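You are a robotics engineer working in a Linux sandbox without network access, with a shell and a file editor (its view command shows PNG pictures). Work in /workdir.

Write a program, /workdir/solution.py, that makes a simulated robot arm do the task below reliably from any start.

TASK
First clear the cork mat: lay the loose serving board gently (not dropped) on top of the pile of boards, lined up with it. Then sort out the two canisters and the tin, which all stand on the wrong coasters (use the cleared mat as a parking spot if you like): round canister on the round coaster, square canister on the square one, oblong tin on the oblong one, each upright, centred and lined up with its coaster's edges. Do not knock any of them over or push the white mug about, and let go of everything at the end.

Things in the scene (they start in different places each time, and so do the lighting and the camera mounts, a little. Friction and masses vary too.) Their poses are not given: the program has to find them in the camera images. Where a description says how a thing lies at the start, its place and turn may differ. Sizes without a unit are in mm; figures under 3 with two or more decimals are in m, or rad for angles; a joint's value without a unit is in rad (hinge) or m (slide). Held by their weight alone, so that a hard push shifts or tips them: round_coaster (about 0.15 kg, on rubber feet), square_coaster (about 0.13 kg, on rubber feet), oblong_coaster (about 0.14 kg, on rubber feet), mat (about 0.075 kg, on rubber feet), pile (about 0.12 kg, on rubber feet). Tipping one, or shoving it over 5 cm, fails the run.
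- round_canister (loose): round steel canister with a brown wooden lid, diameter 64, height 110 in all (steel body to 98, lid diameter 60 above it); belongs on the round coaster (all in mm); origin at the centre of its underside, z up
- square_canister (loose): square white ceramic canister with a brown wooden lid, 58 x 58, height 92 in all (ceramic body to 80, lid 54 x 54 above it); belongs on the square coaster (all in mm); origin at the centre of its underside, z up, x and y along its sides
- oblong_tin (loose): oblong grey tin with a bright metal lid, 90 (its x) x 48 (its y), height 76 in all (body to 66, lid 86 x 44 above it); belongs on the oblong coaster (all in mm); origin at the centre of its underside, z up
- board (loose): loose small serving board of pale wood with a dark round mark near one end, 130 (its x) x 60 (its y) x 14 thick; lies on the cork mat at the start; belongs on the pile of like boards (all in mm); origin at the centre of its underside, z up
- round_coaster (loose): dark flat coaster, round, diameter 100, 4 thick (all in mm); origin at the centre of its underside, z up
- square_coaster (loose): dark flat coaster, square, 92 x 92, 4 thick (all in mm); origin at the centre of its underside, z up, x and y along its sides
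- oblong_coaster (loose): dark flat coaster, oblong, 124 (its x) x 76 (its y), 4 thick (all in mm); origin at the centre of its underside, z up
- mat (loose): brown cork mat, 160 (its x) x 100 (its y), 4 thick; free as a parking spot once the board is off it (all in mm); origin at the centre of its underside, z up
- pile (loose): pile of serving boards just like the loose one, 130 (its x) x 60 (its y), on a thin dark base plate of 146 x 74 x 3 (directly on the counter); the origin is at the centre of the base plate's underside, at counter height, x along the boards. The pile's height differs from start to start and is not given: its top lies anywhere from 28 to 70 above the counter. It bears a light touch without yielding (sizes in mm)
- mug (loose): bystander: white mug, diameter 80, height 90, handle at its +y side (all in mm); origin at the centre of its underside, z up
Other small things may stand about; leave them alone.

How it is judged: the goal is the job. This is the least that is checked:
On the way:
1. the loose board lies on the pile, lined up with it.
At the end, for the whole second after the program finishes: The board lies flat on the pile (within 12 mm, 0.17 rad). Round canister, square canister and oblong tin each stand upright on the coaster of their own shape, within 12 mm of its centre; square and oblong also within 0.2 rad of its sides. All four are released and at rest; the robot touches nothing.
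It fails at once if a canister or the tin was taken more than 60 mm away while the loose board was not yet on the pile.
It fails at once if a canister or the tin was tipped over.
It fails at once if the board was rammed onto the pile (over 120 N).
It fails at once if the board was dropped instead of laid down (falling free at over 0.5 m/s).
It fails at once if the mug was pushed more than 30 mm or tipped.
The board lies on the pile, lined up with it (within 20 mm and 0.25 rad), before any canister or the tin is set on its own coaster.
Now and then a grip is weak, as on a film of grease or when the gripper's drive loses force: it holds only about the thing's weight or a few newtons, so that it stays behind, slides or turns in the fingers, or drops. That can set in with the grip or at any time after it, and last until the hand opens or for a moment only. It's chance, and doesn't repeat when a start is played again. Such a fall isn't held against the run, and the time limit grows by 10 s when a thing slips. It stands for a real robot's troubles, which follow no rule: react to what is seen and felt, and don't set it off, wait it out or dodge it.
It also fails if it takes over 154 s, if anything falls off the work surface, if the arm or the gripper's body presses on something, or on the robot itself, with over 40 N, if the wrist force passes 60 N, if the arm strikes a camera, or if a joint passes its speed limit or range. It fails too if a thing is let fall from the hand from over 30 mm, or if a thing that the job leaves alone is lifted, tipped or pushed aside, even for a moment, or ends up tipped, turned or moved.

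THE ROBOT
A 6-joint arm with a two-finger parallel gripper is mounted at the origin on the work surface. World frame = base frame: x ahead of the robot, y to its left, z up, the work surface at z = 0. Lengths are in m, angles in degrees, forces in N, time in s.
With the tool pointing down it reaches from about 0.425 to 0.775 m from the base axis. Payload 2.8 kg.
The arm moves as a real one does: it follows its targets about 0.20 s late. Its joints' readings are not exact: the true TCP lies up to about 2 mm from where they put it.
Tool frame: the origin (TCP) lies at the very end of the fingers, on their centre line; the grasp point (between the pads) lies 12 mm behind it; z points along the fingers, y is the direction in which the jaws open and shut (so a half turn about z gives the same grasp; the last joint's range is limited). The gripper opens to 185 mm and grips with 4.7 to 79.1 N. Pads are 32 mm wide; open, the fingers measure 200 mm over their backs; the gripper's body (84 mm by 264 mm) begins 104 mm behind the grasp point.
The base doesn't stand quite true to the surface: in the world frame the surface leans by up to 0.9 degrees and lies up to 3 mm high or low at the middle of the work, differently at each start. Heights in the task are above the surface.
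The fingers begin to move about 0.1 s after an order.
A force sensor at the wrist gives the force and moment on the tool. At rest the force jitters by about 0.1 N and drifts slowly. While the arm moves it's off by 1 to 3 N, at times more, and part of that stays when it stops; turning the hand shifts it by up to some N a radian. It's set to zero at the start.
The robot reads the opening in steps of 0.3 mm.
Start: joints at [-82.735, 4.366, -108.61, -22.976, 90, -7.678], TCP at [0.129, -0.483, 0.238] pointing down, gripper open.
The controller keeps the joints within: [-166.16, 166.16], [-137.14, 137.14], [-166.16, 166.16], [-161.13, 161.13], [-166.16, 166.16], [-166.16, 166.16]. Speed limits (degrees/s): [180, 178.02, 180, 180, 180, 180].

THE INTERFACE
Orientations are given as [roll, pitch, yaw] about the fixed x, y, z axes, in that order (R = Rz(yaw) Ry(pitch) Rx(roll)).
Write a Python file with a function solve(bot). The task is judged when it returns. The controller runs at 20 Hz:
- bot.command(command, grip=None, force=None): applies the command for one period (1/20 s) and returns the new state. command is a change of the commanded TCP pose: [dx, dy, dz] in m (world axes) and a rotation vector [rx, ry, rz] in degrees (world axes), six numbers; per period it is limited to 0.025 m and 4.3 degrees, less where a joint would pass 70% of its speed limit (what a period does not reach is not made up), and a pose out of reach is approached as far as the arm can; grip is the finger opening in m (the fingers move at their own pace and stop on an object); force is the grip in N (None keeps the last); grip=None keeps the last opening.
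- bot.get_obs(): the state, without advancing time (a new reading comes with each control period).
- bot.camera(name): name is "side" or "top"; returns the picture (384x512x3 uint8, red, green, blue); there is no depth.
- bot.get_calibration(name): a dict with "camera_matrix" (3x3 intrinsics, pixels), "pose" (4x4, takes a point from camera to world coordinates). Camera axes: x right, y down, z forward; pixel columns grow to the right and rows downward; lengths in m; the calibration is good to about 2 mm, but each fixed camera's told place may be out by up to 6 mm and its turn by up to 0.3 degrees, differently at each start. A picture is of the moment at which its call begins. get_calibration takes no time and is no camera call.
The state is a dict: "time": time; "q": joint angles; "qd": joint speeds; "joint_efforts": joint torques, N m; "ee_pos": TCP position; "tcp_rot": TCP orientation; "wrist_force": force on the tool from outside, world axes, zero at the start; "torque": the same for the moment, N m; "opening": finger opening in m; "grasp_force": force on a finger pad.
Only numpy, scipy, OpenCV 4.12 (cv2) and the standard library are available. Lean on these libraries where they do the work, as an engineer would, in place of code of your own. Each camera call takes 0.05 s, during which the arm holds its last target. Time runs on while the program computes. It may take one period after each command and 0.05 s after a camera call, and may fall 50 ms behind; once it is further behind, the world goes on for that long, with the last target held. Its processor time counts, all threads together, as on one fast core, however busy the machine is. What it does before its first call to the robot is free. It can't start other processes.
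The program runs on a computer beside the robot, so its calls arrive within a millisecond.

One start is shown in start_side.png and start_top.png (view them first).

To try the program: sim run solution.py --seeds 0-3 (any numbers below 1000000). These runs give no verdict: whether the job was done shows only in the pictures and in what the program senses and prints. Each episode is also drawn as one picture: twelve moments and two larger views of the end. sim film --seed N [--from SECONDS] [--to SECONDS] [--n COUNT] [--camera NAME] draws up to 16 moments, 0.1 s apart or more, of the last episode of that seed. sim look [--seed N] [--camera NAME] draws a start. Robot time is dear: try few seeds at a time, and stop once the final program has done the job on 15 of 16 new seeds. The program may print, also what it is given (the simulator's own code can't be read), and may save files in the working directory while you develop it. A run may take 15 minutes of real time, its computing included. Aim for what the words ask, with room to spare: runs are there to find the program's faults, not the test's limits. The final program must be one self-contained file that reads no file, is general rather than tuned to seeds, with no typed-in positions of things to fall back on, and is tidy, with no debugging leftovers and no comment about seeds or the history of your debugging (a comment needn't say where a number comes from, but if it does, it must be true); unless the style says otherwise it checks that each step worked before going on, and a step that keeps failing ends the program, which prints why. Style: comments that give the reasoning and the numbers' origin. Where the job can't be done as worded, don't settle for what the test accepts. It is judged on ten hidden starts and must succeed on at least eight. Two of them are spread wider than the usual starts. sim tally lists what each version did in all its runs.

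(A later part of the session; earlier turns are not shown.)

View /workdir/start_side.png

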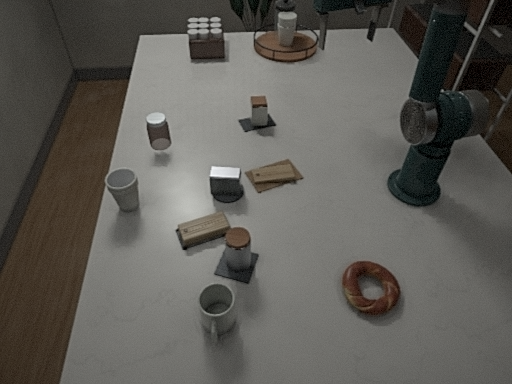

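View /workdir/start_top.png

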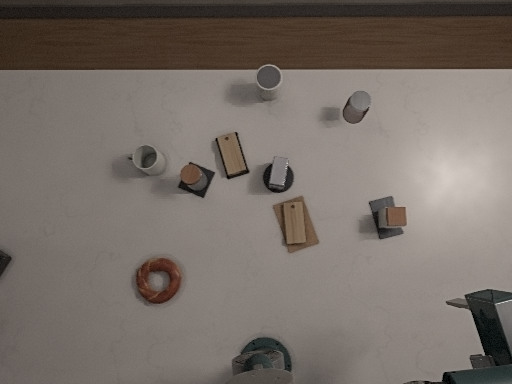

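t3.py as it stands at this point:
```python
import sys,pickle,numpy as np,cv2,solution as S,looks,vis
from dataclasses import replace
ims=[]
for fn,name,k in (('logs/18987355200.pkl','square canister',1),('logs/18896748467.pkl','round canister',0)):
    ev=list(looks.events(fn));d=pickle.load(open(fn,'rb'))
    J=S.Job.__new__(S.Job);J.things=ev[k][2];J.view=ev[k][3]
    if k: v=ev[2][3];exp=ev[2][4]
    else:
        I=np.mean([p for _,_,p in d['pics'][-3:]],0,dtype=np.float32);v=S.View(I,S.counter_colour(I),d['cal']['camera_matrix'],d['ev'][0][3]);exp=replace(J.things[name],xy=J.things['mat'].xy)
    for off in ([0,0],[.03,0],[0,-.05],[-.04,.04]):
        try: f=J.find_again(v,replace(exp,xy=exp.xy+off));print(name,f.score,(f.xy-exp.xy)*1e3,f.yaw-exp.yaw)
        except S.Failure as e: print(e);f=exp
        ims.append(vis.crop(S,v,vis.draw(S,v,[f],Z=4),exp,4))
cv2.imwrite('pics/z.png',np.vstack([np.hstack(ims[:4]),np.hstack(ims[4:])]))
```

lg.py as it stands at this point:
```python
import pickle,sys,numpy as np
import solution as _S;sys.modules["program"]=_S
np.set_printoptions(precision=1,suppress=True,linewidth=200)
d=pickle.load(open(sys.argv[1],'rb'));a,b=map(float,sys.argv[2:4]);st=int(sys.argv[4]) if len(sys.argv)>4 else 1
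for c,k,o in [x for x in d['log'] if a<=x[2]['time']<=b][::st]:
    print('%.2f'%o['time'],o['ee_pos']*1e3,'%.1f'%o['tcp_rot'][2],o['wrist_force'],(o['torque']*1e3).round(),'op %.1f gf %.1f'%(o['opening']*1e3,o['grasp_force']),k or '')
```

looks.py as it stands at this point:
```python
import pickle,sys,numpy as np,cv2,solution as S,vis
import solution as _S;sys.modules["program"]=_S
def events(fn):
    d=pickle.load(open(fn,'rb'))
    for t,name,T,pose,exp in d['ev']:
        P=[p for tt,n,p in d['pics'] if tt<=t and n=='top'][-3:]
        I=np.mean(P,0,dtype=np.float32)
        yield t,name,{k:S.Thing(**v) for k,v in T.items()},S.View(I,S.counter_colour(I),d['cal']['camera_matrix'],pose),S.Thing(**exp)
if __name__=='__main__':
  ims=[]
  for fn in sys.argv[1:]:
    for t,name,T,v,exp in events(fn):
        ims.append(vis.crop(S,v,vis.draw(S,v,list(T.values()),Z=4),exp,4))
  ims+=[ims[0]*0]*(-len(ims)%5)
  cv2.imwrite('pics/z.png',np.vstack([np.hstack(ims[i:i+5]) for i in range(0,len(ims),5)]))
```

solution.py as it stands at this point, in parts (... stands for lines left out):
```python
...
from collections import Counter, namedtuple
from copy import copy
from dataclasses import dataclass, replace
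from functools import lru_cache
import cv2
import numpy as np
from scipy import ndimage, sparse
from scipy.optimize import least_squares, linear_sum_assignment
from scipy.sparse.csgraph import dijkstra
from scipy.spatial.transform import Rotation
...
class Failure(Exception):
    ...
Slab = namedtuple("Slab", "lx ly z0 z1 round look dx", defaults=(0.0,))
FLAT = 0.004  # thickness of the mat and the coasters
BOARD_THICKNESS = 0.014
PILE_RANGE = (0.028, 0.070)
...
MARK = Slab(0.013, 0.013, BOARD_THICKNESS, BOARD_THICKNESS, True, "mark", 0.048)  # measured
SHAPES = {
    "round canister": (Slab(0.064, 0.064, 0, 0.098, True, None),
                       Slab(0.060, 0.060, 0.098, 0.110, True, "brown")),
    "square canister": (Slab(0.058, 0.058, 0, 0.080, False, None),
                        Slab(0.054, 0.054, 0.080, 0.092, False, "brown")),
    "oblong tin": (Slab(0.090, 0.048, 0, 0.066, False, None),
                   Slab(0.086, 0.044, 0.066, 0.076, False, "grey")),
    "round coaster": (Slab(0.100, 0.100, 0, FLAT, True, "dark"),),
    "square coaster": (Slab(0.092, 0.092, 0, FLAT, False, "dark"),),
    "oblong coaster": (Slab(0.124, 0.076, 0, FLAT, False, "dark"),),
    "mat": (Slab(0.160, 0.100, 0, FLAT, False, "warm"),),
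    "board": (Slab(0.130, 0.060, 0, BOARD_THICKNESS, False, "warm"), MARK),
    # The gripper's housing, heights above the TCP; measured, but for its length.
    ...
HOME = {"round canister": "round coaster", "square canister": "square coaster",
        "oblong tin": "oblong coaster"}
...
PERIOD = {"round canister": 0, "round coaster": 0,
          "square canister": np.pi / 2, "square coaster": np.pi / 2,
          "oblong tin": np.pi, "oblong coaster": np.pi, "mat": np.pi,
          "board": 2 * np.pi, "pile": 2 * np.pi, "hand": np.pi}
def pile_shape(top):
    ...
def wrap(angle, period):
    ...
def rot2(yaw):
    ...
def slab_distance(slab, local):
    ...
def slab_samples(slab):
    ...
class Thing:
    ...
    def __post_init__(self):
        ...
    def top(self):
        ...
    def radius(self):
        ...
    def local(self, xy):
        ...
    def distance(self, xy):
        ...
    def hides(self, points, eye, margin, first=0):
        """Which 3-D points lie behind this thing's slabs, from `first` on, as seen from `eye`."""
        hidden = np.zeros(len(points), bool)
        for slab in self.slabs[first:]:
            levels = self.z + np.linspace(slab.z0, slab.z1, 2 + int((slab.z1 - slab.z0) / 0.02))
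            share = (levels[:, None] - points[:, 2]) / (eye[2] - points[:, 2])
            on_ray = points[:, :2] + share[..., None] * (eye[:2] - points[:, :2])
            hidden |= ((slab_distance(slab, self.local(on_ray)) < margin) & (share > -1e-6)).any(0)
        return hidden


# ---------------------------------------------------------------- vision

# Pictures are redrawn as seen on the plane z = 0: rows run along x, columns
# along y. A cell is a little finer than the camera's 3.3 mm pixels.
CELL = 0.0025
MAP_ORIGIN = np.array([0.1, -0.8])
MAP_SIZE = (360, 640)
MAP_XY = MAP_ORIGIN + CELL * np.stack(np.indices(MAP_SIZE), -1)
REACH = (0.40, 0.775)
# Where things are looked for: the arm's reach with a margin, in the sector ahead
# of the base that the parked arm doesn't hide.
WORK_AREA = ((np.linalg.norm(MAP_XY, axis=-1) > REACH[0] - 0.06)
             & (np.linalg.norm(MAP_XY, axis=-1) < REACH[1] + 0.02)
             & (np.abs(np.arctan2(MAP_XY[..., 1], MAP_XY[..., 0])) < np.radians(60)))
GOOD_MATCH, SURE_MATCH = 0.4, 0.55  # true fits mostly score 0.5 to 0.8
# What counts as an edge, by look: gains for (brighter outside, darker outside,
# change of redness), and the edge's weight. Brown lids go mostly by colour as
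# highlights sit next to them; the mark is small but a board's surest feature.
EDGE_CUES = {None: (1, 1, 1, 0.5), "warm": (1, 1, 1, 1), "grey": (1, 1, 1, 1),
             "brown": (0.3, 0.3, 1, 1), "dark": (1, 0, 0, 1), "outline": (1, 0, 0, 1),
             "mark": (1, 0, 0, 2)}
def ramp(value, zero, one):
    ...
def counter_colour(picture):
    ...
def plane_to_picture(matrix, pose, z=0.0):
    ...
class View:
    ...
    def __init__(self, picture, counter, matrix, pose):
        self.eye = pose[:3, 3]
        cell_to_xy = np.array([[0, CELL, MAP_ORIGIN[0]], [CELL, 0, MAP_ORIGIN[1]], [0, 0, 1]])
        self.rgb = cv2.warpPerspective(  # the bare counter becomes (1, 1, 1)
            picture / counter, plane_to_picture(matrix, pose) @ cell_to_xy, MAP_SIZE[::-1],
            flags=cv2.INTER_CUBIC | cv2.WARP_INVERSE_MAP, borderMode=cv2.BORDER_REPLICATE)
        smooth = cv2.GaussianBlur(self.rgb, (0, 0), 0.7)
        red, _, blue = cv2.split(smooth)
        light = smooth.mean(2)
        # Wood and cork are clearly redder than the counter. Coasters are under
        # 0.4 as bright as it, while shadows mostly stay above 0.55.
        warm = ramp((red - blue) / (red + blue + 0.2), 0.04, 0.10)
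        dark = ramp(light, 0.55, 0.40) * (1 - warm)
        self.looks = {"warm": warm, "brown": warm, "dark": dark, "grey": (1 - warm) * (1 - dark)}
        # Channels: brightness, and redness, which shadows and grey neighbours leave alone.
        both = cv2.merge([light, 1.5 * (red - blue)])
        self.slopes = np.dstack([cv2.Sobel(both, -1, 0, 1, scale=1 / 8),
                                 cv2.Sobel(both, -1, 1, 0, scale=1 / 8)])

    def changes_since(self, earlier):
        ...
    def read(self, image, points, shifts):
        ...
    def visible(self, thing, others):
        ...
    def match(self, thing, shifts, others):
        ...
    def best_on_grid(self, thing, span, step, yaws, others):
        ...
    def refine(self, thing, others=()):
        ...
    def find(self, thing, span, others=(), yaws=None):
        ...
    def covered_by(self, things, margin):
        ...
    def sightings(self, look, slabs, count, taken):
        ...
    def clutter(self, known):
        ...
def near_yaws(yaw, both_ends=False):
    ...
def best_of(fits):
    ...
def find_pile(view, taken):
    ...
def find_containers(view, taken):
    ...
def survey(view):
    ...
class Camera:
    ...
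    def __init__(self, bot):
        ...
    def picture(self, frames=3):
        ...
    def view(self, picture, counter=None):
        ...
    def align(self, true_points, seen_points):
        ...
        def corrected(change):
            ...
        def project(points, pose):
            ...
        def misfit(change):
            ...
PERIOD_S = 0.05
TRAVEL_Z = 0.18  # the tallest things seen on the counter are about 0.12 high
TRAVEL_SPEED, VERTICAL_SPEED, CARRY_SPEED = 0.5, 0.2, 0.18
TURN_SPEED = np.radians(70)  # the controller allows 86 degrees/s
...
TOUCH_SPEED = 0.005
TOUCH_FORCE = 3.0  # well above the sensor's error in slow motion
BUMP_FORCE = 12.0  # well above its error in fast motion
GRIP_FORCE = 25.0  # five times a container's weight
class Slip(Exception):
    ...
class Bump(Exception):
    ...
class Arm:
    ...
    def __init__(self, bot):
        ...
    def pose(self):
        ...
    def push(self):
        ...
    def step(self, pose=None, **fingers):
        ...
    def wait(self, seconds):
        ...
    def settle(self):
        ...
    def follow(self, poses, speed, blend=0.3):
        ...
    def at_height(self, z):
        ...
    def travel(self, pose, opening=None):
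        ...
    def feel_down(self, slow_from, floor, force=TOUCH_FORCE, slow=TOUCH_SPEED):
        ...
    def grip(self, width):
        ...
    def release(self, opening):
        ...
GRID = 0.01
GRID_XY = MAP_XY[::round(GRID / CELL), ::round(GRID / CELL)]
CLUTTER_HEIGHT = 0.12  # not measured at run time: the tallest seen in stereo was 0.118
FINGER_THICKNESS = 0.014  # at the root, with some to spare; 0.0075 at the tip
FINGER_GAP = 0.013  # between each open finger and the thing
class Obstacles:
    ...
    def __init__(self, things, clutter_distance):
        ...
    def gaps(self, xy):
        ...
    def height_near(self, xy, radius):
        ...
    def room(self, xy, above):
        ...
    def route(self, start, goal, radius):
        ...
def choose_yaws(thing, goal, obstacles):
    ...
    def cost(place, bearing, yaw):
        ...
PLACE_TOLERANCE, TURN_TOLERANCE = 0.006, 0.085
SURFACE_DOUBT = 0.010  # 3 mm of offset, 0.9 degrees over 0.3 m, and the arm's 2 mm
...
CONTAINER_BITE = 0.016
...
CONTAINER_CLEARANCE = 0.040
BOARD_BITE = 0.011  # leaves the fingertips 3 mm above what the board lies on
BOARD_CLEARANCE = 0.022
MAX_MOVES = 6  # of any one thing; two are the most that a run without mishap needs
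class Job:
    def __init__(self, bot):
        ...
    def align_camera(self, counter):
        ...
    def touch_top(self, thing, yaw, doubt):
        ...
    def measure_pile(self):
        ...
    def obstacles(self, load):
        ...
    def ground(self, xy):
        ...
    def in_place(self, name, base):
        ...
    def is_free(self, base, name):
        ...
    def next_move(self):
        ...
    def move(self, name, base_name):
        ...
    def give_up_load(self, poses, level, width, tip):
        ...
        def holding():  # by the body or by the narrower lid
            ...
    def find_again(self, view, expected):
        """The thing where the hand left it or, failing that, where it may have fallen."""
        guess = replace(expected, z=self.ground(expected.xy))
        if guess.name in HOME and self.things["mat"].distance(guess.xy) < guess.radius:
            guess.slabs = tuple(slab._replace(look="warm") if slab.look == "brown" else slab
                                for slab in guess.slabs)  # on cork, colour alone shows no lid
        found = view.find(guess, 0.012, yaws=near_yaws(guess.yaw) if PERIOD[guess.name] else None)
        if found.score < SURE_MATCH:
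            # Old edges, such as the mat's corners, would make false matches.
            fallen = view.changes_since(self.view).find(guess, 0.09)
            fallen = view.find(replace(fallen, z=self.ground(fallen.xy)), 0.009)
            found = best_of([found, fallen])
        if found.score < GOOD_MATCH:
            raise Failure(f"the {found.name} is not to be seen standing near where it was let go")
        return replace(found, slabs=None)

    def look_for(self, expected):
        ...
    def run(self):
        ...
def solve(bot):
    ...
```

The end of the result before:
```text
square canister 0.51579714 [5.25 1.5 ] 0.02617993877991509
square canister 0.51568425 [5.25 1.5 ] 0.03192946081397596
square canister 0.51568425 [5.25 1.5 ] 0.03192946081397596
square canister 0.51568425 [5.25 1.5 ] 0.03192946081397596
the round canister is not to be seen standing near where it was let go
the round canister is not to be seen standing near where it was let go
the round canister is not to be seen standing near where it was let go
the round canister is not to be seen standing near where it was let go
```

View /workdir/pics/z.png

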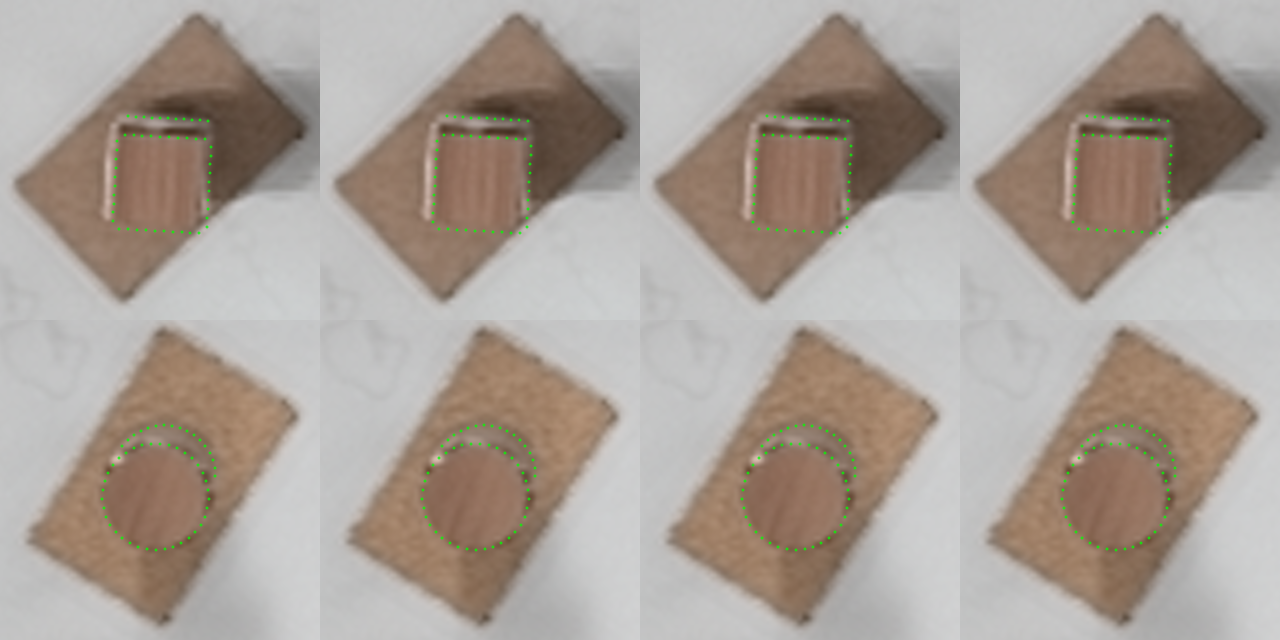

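```bash
cd /workdir; cat > edl.py <<'E'
s=open('solution.py').read()
def R(a,b):
    global s
    assert s.count(a)==1,a
    s=s.replace(a,b)
def between(a,b,new):
    global s
    i=s.index(a);j=s.index(b,i);s=s[:i]+new+s[j:]
def save(): open('solution.py','w').write(s)
E
cat > ed.py <<'E'
from edl import *
R('''slab._replace(look="warm") if slab.look == "brown" else slab
                                for slab in guess.slabs)  # on cork, colour alone shows no lid''','''slab._replace(look="faint") if slab.look == "brown" else slab
                                for slab in guess.slabs)''')
R('"brown": warm, "dark"','"brown": warm, "faint": warm, "dark"')
R('''             "mark": (1, 0, 0, 2)}''','''             "mark": (1, 0, 0, 2), "faint": (1, 1, 2.5, 1)}  # faint: a brown lid against cork''')
save()
E
python3 ed.py; python3 t3.py; cat solution.py devtail.py > dev.py; sim run dev.py --seeds 0-3
```

```text
square canister 0.5942798 [4.25 1.25] 0.013089969389957323
square canister 0.59426373 [4.   1.25] 0.005749522034061094
square canister 0.59426373 [4.   1.25] 0.005749522034061094
square canister 0.59426373 [4.   1.25] 0.005749522034061094
round canister 0.40472937 [-0.5 -3.5] 0.0
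round canister 0.40472937 [-0.5 -3.5] 0.0
round canister 0.42328206 [ 16.5 -36. ] 0.0
round canister 0.4850904 [-39.75  43.  ] 0.0
seed 0: ran (93.61 s, 0.61 s of it while the program computed)
  peaks (forces smoothed over 0.04 s; joint_speed as a share of its limit): {'wrist_N': 8.92, 'joint_speed': 0.35}
  printed:
      hand [5.5 1.3 6.2 1.8 5.7 4.3]
      t=11.9 touch pile est 70.0 got 70.9
      t=17.6 touch board est 18.0 got 20.9
      route len 0.29 maxz 0.071
      score 0.59 seen-hand [-1.5 -4. ]
    28.7 s: board seen 3.5 mm and 0.02 rad off the pile
      route len 0.23 maxz 0.004
      score 0.75 seen-hand [ 0.  -2.5]
    43.0 s: oblong tin seen 3.1 mm and 0.66 rad off the mat
      route len 0.60 maxz 0.004
      score 0.58 seen-hand [-0.5 -0.5]
    61.2 s: round canister seen 1.6 mm and 0.00 rad off the round coaster
      route len 0.78 maxz 0.004
      score 0.63 seen-hand [2.5 0. ]
    78.2 s: square canister seen 3.6 mm and -0.01 rad off the square coaster
      route len 0.22 maxz 0.004
      score 0.67 seen-hand [-0.2  0.3]
    92.2 s: oblong tin seen 0.7 mm and -0.01 rad off the oblong coaster
    done: all four things were seen in place
    /workdir/logs/19366809767.pkl
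seed 1: ran (103.97 s, 0.68 s of it while the program computed)
  peaks (forces smoothed over 0.04 s; joint_speed as a share of its limit): {'wrist_N': 9.51, 'joint_speed': 0.43}
  printed:
      hand [-3.5  8.3 -3.8  8.3 -3.5  8.3]
      t=14.4 touch pile est 56.0 got 46.1
      t=20.0 touch board est 18.0 got 19.4
      route len 0.23 maxz 0.046
      score 0.61 seen-hand [-0.5  0.5]
    30.5 s: board seen 1.3 mm and 0.01 rad off the pile
      route len 0.31 maxz 0.004
      score 0.67 seen-hand [-0.5  0.3]
    45.7 s: oblong tin seen 0.7 mm and 0.77 rad off the mat
      route len 0.62 maxz 0.060
      score 0.60 seen-hand [1.  0.7]
    62.3 s: round canister seen 1.3 mm and 0.00 rad off the round coaster
      route len 0.27 maxz 0.004
      score 0.60 seen-hand [ 2.5 -0.5]
    77.4 s: square canister seen 2.5 mm and 0.01 rad off the square coaster
      route len 0.33 maxz 0.004
    82.6 s: oblong tin: it slid in the fingers
      score 0.68 seen-hand [-0.7  0. ]
    86.1 s: oblong tin seen 331.6 mm and 0.18 rad off the oblong coaster
      route len 0.33 maxz 0.004
      score 0.57 seen-hand [0.2 2.3]
    102.5 s: oblong tin seen 2.8 mm and 0.01 rad off the oblong coaster
    done: all four things were seen in place
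    /workdir/logs/19388665169.pkl
seed 2: ran (97.52 s, 0.62 s of it while the program computed)
  peaks (forces smoothed over 0.04 s; joint_speed as a share of its limit): {'wrist_N': 14.24, 'joint_speed': 0.35}
  printed:
      hand [6.8 0.  7.2 1.5 6.2 4.5]
      t=12.9 touch pile est 63.0 got 61.6
      t=19.0 touch board est 18.0 got 18.7
      route len 0.42 maxz 0.062
    29.1 s: board: no touchdown felt at the pile
      score 0.61 seen-hand [ 1. -1.]
    31.8 s: board seen 1.9 mm and 0.00 rad off the pile
      route len 0.19 maxz 0.004
      score 0.63 seen-hand [-3.2 -1.5]
    47.0 s: oblong tin seen 2.6 mm and -0.09 rad off the mat
      route len 0.38 maxz 0.004
      score 0.57 seen-hand [ 0.8 -0.3]
    61.5 s: round canister seen 2.0 mm and 0.00 rad off the round coaster
      route len 0.65 maxz 0.004
      score 0.59 seen-hand [0.  1.5]
    80.0 s: square canister seen 1.3 mm and -0.03 rad off the square coaster
      route len 0.37 maxz 0.004
      score 0.73 seen-hand [ 1.5 -2.5]
    96.0 s: oblong tin seen 2.2 mm and 0.01 rad off the oblong coaster
    done: all four things were seen in place
    /workdir/logs/19387084389.pkl
seed 3: ran (106.85 s, 0.8 s of it while the program computed)
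  peaks (forces smoothed over 0.04 s; joint_speed as a share of its limit): {'wrist_N': 10.04, 'joint_speed': 0.45}
  printed:
      hand [ 2.  -3.5  3.2 -0.5  1.8  0.5]
      t=10.5 touch pile est 49.0 got 56.4
      t=16.5 touch board est 18.0 got 18.7
      route len 0.39 maxz 0.056
      score 0.71 seen-hand [ 0.7 -4. ]
    27.9 s: board seen 3.3 mm and 0.01 rad off the pile
      route len 0.45 maxz 0.070
      score 0.60 seen-hand [ 1. -1.]
    44.4 s: oblong tin seen 2.6 mm and -0.40 rad off the mat
      route len 0.75 maxz 0.070
      score 0.56 seen-hand [-0.3 -2.2]
    61.6 s: round canister seen 2.1 mm and 0.00 rad off the round coaster
      route len 0.61 maxz 0.004
      score 0.54 seen-hand [-1.3  2.5]
    79.1 s: square canister seen 1.8 mm and 0.00 rad off the square coaster
      route len 0.31 maxz 0.120
    84.7 s: oblong tin: it slid in the fingers
      score 0.60 seen-hand [-0.2 -1.3]
    88.5 s: oblong tin seen 295.4 mm and 0.19 rad off the oblong coaster
      route len 0.31 maxz 0.120
      score 0.59 seen-hand [ 2.2 -2.8]
    105.3 s: oblong tin seen 4.6 mm and 0.01 rad off the oblong coaster
    done: all four things were seen in place
    /workdir/logs/19397370777.pkl
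seed 0 drawn, picture: /workdir/pics/film_19_0.png
seed 1 drawn, picture: /workdir/pics/film_19_1.png
seed 2 drawn, picture: /workdir/pics/film_19_2.png
seed 3 drawn, picture: /workdir/pics/film_19_3.png
4 run
```

```bash
cd /workdir; python3 lg.py logs/19387084389.pkl 25.5 29.6 3; echo; python3 lg.py logs/19388665169.pkl 81.5 83.4 1;echo; python3 lg.py logs/19397370777.pkl 83.8 85.6 2; python3 looks.py logs/193*.pkl
cat > t4.py <<'E'
import sys,glob,pickle,numpy as np,solution as S,looks
np.set_printoptions(precision=3,suppress=True,linewidth=200)
H=[]
for fn in glob.glob('logs/193*.pkl'):
    d=pickle.load(open(fn,'rb'));bg=S.counter_colour(np.float32(d['pics'][0][2]))
    for t,n,p in d['pics'][3:6]:
        o=[o for _,_,o in d['log'] if o['time']<=t][-1]
        v=S.View(np.float32(p),bg,d['cal']['camera_matrix'],d['cal']['pose'])
        h=S.Thing('hand',o['ee_pos'][:2],np.radians(o['tcp_rot'][2]),o['ee_pos'][2]);H.append((v,v.find(h,.018,yaws=[h.yaw]),h))
sl=S.SHAPES['hand'][0]
from dataclasses import replace
for z1 in (.222,.226,.23,.234):
  for z0 in (.129,.133,.137,.141):
    for lx in (.050,.052):
      F=[v.find(replace(f,slabs=(sl._replace(z0=z0,z1=z1,lx=lx),)),.003,yaws=[h.yaw]) for v,f,h in H]
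      e=np.array([f.xy-h[2].xy for f,h in zip(F,H)]).reshape(-1,3,2)*1e3
      print(z1,z0,lx,'%.3f'%np.mean([f.score for f in F]),'yscale %.1f xmid %.1f'%((e[:,2,1]-e[:,0,1]).mean(),(e[:,1,0]-e[:,[0,2],0].mean(1)).mean()))
E
python3 t4.py
```

View /workdir/pics/z.png

```text
25.52 [ 368.9 -230.2   71.7] -18.3 [-0.1  1.1 -0.5] [  1. -13.  -7.] op 59.9 gf 13.8 
25.68 [ 369.  -230.2   70.6] -18.3 [-0.   1.1 -0.6] [  7. -22.  -5.] op 59.9 gf 13.8 
25.82 [ 369.  -230.2   69.7] -18.3 [-0.2  1.1 -0.7] [  7.  -6. -10.] op 59.9 gf 13.8 
25.98 [ 369.  -230.2   68.9] -18.3 [ 0.   0.9 -0.7] [  8. -12.   9.] op 59.9 gf 13.8 
26.12 [ 368.9 -230.2   68.1] -18.3 [-0.1  1.  -0.7] [  6. -15.  -7.] op 59.9 gf 13.8 
26.27 [ 368.9 -230.2   67.4] -18.3 [-0.2  1.1 -0.7] [  6. -22. -16.] op 59.9 gf 13.8 
26.43 [ 368.9 -230.1   66.6] -18.3 [-0.2  1.1 -0.8] [-11.  -3. -15.] op 59.9 gf 13.8 
26.57 [ 368.9 -230.2   65.8] -18.3 [ 0.   1.  -0.9] [-1. -7. -9.] op 59.9 gf 13.8 
26.73 [ 368.9 -230.1   65.1] -18.3 [-0.4  0.9 -0.9] [  0. -11.  -6.] op 59.9 gf 13.8 
26.88 [ 368.9 -230.2   64.4] -18.3 [-0.2  1.  -0.7] [ 11.  -6. -10.] op 59.9 gf 13.8 
27.02 [ 368.9 -230.1   63.6] -18.3 [-0.1  1.  -0.8] [ 11. -23. -14.] op 59.9 gf 13.8 
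27.18 [ 369.1 -230.3   63. ] -18.3 [-0.2  1.4  1.3] [141.  -4.   8.] op 59.9 gf 13.8 
27.32 [ 369.1 -230.3   62.3] -18.3 [-0.   1.4  1.4] [135. -67.   2.] op 59.9 gf 13.8 
27.48 [ 369.  -230.2   61.5] -18.3 [-0.   0.9  1.3] [ 34. -33.   4.] op 59.9 gf 13.8 
27.62 [ 369.  -230.2   60.7] -18.3 [-0.1  0.6  1.3] [-27.  -5.  11.] op 59.9 gf 13.8 
27.77 [ 368.9 -230.2   59.9] -18.3 [-0.1  0.7  1.3] [-47.  -2.  -3.] op 59.9 gf 13.8 
27.93 [ 368.9 -230.2   59.1] -18.3 [-0.4  0.3  1.1] [-162.   38.   13.] op 59.9 gf 13.7 
28.07 [ 369.  -230.2   58.4] -18.3 [-0.4 -0.1  1.3] [-289.   77.   34.] op 59.9 gf 13.8 
28.23 [ 368.9 -230.2   57.6] -18.3 [-0.3 -0.5  1.5] [-345.   98.   53.] op 59.9 gf 13.8 
28.38 [ 368.9 -230.2   56.9] -18.3 [-0.5 -0.5  1.4] [-386.  115.   71.] op 59.9 gf 13.8 
28.52 [ 368.9 -230.2   56.1] -18.3 [-0.5 -0.5  1.3] [-357.  103.   77.] op 59.9 gf 13.8 
28.68 [ 368.9 -230.2   55.3] -18.3 [-0.2 -0.3  1.4] [-284.   72.   91.] op 59.9 gf 13.8 
28.82 [ 368.9 -230.2   54.6] -18.3 [-0.2  0.1  1.3] [-203.   38.  108.] op 59.9 gf 13.8 
28.98 [ 368.9 -230.1   53.8] -18.3 [-0.2  0.2  1.3] [-189.   45.  111.] op 59.9 gf 13.8 
29.12 [ 368.9 -230.2   53.1] -18.3 [-4.   3.1  9.2] [637. 978. 140.] op 59.9 gf 25.0 
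29.27 [ 369.2 -230.4   53.1] -18.3 [-4.5  4.5 13. ] [1104. 1170.  -18.] op 59.9 gf 25.0 {'grip': 0.086, 'force': 25.0}
29.43 [ 368.9 -230.2   52.5] -18.3 [0.1 0.9 0.1] [-15.  -7. -16.] op 71.4 gf 0.0 
29.57 [ 368.8 -230.1   52.2] -18.3 [-0.2  1.1  0.1] [  7. -11. -14.] op 85.2 gf 0.0 {'grip': None}

81.53 [434.9 -56.4  53.1] 12.1 [0.7 5.  0.4] [ 37. -29.  79.] op 73.9 gf 0.0 
81.58 [435.  -56.4  53. ] 12.1 [0.9 5.  0.5] [ 46. -24.  72.] op 73.9 gf 0.0 
81.62 [435.1 -56.4  53. ] 12.1 [0.8 5.  0.5] [ 49. -24.  84.] op 73.9 gf 0.0 
81.67 [435.2 -56.4  53. ] 12.1 [0.7 5.  0.4] [ 43. -28.  89.] op 73.9 gf 0.0 {'grip': 0.0, 'force': 25.0}
81.72 [435.2 -56.4  52.9] 12.1 [0.8 5.  0.6] [ 51. -11.  86.] op 73.9 gf 0.0 
81.78 [435.2 -56.4  52.9] 12.1 [0.9 5.1 0.5] [ 42. -20.  78.] op 69.9 gf 0.0 
81.83 [435.2 -56.5  52.9] 12.1 [0.9 5.2 0.6] [50. -7. 79.] op 62.4 gf 0.0 
81.88 [435.1 -56.4  52.9] 12.1 [0.7 5.2 0.4] [ 44. -18.  82.] op 53.7 gf 0.0 
81.92 [435.2 -56.5  52.9] 12.1 [1.1 7.1 0.7] [343. -83.  59.] op 48.0 gf 24.8 
81.97 [435.2 -56.5  52.9] 12.1 [0.8 4.8 1.6] [131. -16.  81.] op 48.0 gf 24.8 
82.03 [435.2 -56.5  52.9] 12.1 [0.8 4.9 1.7] [128. -12.  81.] op 48.0 gf 24.8 
82.08 [435.2 -56.5  52.9] 12.1 [0.7 4.9 2.1] [115.  -6.  71.] op 48.0 gf 24.8 
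82.12 [435.1 -56.5  52.8] 12.1 [0.9 4.9 0.8] [100.  35.  95.] op 48.0 gf 25.0 
82.17 [435.1 -56.5  52.8] 12.1 [0.7 4.9 0.8] [ 67.  17. 100.] op 48.0 gf 25.0 
82.22 [435.1 -56.5  52.8] 12.1 [2.  4.8 0.1] [   7. -230.   83.] op 48.0 gf 25.0 
82.28 [434.4 -56.2  52.8] 12.1 [2.4 4.5 0.5] [ -78. -352.   72.] op 48.0 gf 25.0 
82.33 [432.9 -55.8  53. ] 12.1 [ 1.   4.8 -2.7] [-19. -98.  93.] op 48.0 gf 25.0 
82.38 [431.5 -55.4  54.1] 12.1 [ 0.6  4.9 -2.8] [  1. -30.  80.] op 48.0 gf 25.0 
82.42 [431.2 -55.3  56.6] 12.1 [ 0.5  5.  -2. ] [-10.   8.  90.] op 47.7 gf 25.0 
82.47 [431.9 -55.5  60.1] 12.1 [ 0.6  5.4 -1.8] [106.  16.  77.] op 47.7 gf 25.0 
82.53 [432.6 -55.7  64.1] 12.1 [ 0.8  5.3 -2.3] [109. -13.  85.] op 47.7 gf 25.0 
82.58 [433.  -55.9  68. ] 12.1 [ 0.2  5.2 -1.7] [124. -21.  85.] op 47.4 gf 25.0 
82.62 [433.5 -56.   72.1] 12.1 [ 1.3  4.7 -1.2] [ -43. -101.  110.] op 43.7 gf 25.0 
82.67 [433.7 -56.   75.9] 12.1 [ 0.9  5.5 -2.1] [106.  13.  76.] op 43.7 gf 25.0 
82.72 [433.9 -56.1  79.4] 12.1 [ 1.1  5.9 -1.1] [158.  12.  78.] op 43.1 gf 25.0 
82.78 [435.2 -56.4  83. ] 12.1 [ 0.7  6.2 -0.9] [177.  25.  68.] op 26.8 gf 0.0 
82.83 [435.4 -56.5  84.9] 12.0 [1.2 5.3 1.2] [ 66. -40.  78.] op 10.3 gf 0.0 
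82.88 [435.3 -56.5  85.7] 12.0 [0.8 4.9 0.5] [ 38. -21.  84.] op 3.7 gf 0.0 
82.92 [435.  -56.4  86. ] 12.0 [0.7 5.  0.4] [ 39. -20.  76.] op 1.2 gf 0.0 
82.97 [434.9 -56.4  86.1] 12.0 [0.9 5.  0.2] [ 52. -16.  75.] op 0.6 gf 0.0 {'grip': 0.074, 'force': 25.0}
83.03 [434.9 -56.4  86.1] 12.0 [0.9 4.8 0. ] [ 55. -20.  81.] op 0.3 gf 0.0 
83.08 [435.  -56.4  86.3] 12.0 [1.  4.9 0.1] [ 40. -15.  85.] op 4.7 gf 0.0 
83.12 [435.1 -56.4  86.4] 12.0 [0.8 5.  0.2] [ 46. -29.  85.] op 12.2 gf 0.0 
83.17 [435.2 -56.5  86.6] 12.0 [1.  5.  0.2] [ 36. -19.  91.] op 20.9 gf 0.0 
83.22 [435.2 -56.5  86.7] 12.0 [1.  4.9 0.2] [ 32. -38.  74.] op 30.0 gf 0.0 
83.28 [435.3 -56.5  86.8] 12.0 [1. 5. 0.] [ 47. -28.  80.] op 39.3 gf 0.0 
83.33 [435.4 -56.5  86.9] 12.0 [1.1 5.1 0.1] [ 40. -18.  89.] op 48.7 gf 0.0 
83.38 [435.4 -56.5  87. ] 12.0 [1.  5.1 0.1] [ 43. -23.  79.] op 58.0 gf 0.0 

83.84 [705.9 -68.1  52.9] 11.9 [-1.5  0.1 -0.1] [26. 10. -0.] op 69.9 gf 0.0 
83.94 [705.8 -68.1  52.8] 11.9 [-1.5  0.2 -0.1] [10. 13.  2.] op 53.7 gf 0.0 
84.04 [705.9 -68.   52.8] 11.9 [-1.6  0.4  0.6] [108.  92.   5.] op 48.0 gf 25.0 
84.14 [705.9 -68.   52.8] 11.9 [-1.8  0.3  0.5] [36. 94. -3.] op 48.0 gf 25.0 
84.24 [705.9 -68.   52.8] 11.9 [-1.3  0.4  0.2] [ 95.  -4. -33.] op 48.0 gf 11.2 
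84.34 [705.9 -68.   52.8] 11.9 [-1.2  0.3  0.3] [100. -15. -35.] op 48.0 gf 10.9 
84.44 [704.  -67.7  53. ] 11.9 [-0.9 -0.3 -1.7] [-143. -104.   13.] op 48.0 gf 10.9 
84.54 [702.7 -67.4  57.6] 11.9 [-1.6 -0.4 -1.6] [-151.  -12.   -4.] op 48.0 gf 10.9 
84.64 [704.1 -67.7  67. ] 11.9 [-1.3  0.7 -0.9] [171.  46.   8.] op 47.7 gf 10.9 
84.74 [705.6 -67.9  76.8] 11.9 [-1.5  0.4 -0.6] [175.  35.   5.] op 43.7 gf 10.9 
84.84 [706.7 -68.2  84.2] 11.9 [-1.5 -0.4  1.8] [12. -8.  5.] op 17.8 gf 0.0 
84.94 [706.5 -68.1  86.6] 11.9 [-1.3  0.1  0.3] [10.  6. -2.] op 2.2 gf 0.0 
85.04 [705.9 -68.   86.4] 11.9 [-1.8  0.2 -0.1] [39.  7. -8.] op 0.3 gf 0.0 
85.14 [705.7 -68.   86.4] 11.9 [-1.5 -0.1 -0.2] [ 7.  8. -6.] op 0.3 gf 0.0 
85.24 [705.8 -68.   86.7] 11.9 [-1.5  0.1  0. ] [15.  5.  0.] op 12.2 gf 0.0 
85.34 [705.9 -68.   86.9] 11.9 [-1.5  0.1 -0. ] [15. 13.  1.] op 30.0 gf 0.0 
85.44 [705.9 -68.   87. ] 11.9 [-1.5  0.  -0.1] [25. 11. -1.] op 48.7 gf 0.0 
85.54 [705.9 -68.   87.1] 11.9 [-1.4  0.1 -0. ] [29. -4. -2.] op 67.1 gf 0.0 
0.222 0.129 0.05 0.513 yscale 6.0 xmid 1.7
0.222 0.129 0.052 0.554 yscale 5.6 xmid 1.5
0.222 0.133 0.05 0.462 yscale 5.2 xmid 1.7
0.222 0.133 0.052 0.538 yscale 5.3 xmid 1.4
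0.222 0.137 0.05 0.405 yscale 5.3 xmid 2.1
0.222 0.137 0.052 0.502 yscale 5.1 xmid 1.4
0.222 0.141 0.05 0.371 yscale 5.2 xmid 2.9
0.222 0.141 0.052 0.450 yscale 4.5 xmid 1.8
0.226 0.129 0.05 0.554 yscale 4.0 xmid 0.9
0.226 0.129 0.052 0.561 yscale 3.6 xmid 1.0
0.226 0.133 0.05 0.530 yscale 3.5 xmid 1.0
0.226 0.133 0.052 0.562 yscale 3.1 xmid 0.9
0.226 0.137 0.05 0.486 yscale 2.6 xmid 0.9
0.226 0.137 0.052 0.551 yscale 2.8 xmid 0.9
0.226 0.141 0.05 0.427 yscale 3.0 xmid 1.6
0.226 0.141 0.052 0.523 yscale 2.3 xmid 0.7
0.23 0.129 0.05 0.563 yscale 1.6 xmid 0.3
0.23 0.129 0.052 0.543 yscale 1.1 xmid 0.5
0.23 0.133 0.05 0.559 yscale 1.3 xmid 0.2
0.23 0.133 0.052 0.560 yscale 0.7 xmid 0.2
0.23 0.137 0.05 0.542 yscale 0.7 xmid 0.2
0.23 0.137 0.052 0.565 yscale 0.3 xmid -0.1
0.23 0.141 0.05 0.505 yscale 0.2 xmid 0.2
0.23 0.141 0.052 0.558 yscale 0.1 xmid -0.0
0.234 0.129 0.05 0.548 yscale -1.2 xmid -0.2
0.234 0.129 0.052 0.495 yscale -1.6 xmid -0.3
0.234 0.133 0.05 0.559 yscale -1.5 xmid -0.5
0.234 0.133 0.052 0.531 yscale -2.1 xmid -0.4
0.234 0.137 0.05 0.559 yscale -1.8 xmid -0.5
0.234 0.137 0.052 0.553 yscale -2.3 xmid -0.6
0.234 0.141 0.05 0.546 yscale -2.2 xmid -0.7
0.234 0.141 0.052 0.562 yscale -2.8 xmid -1.0
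```

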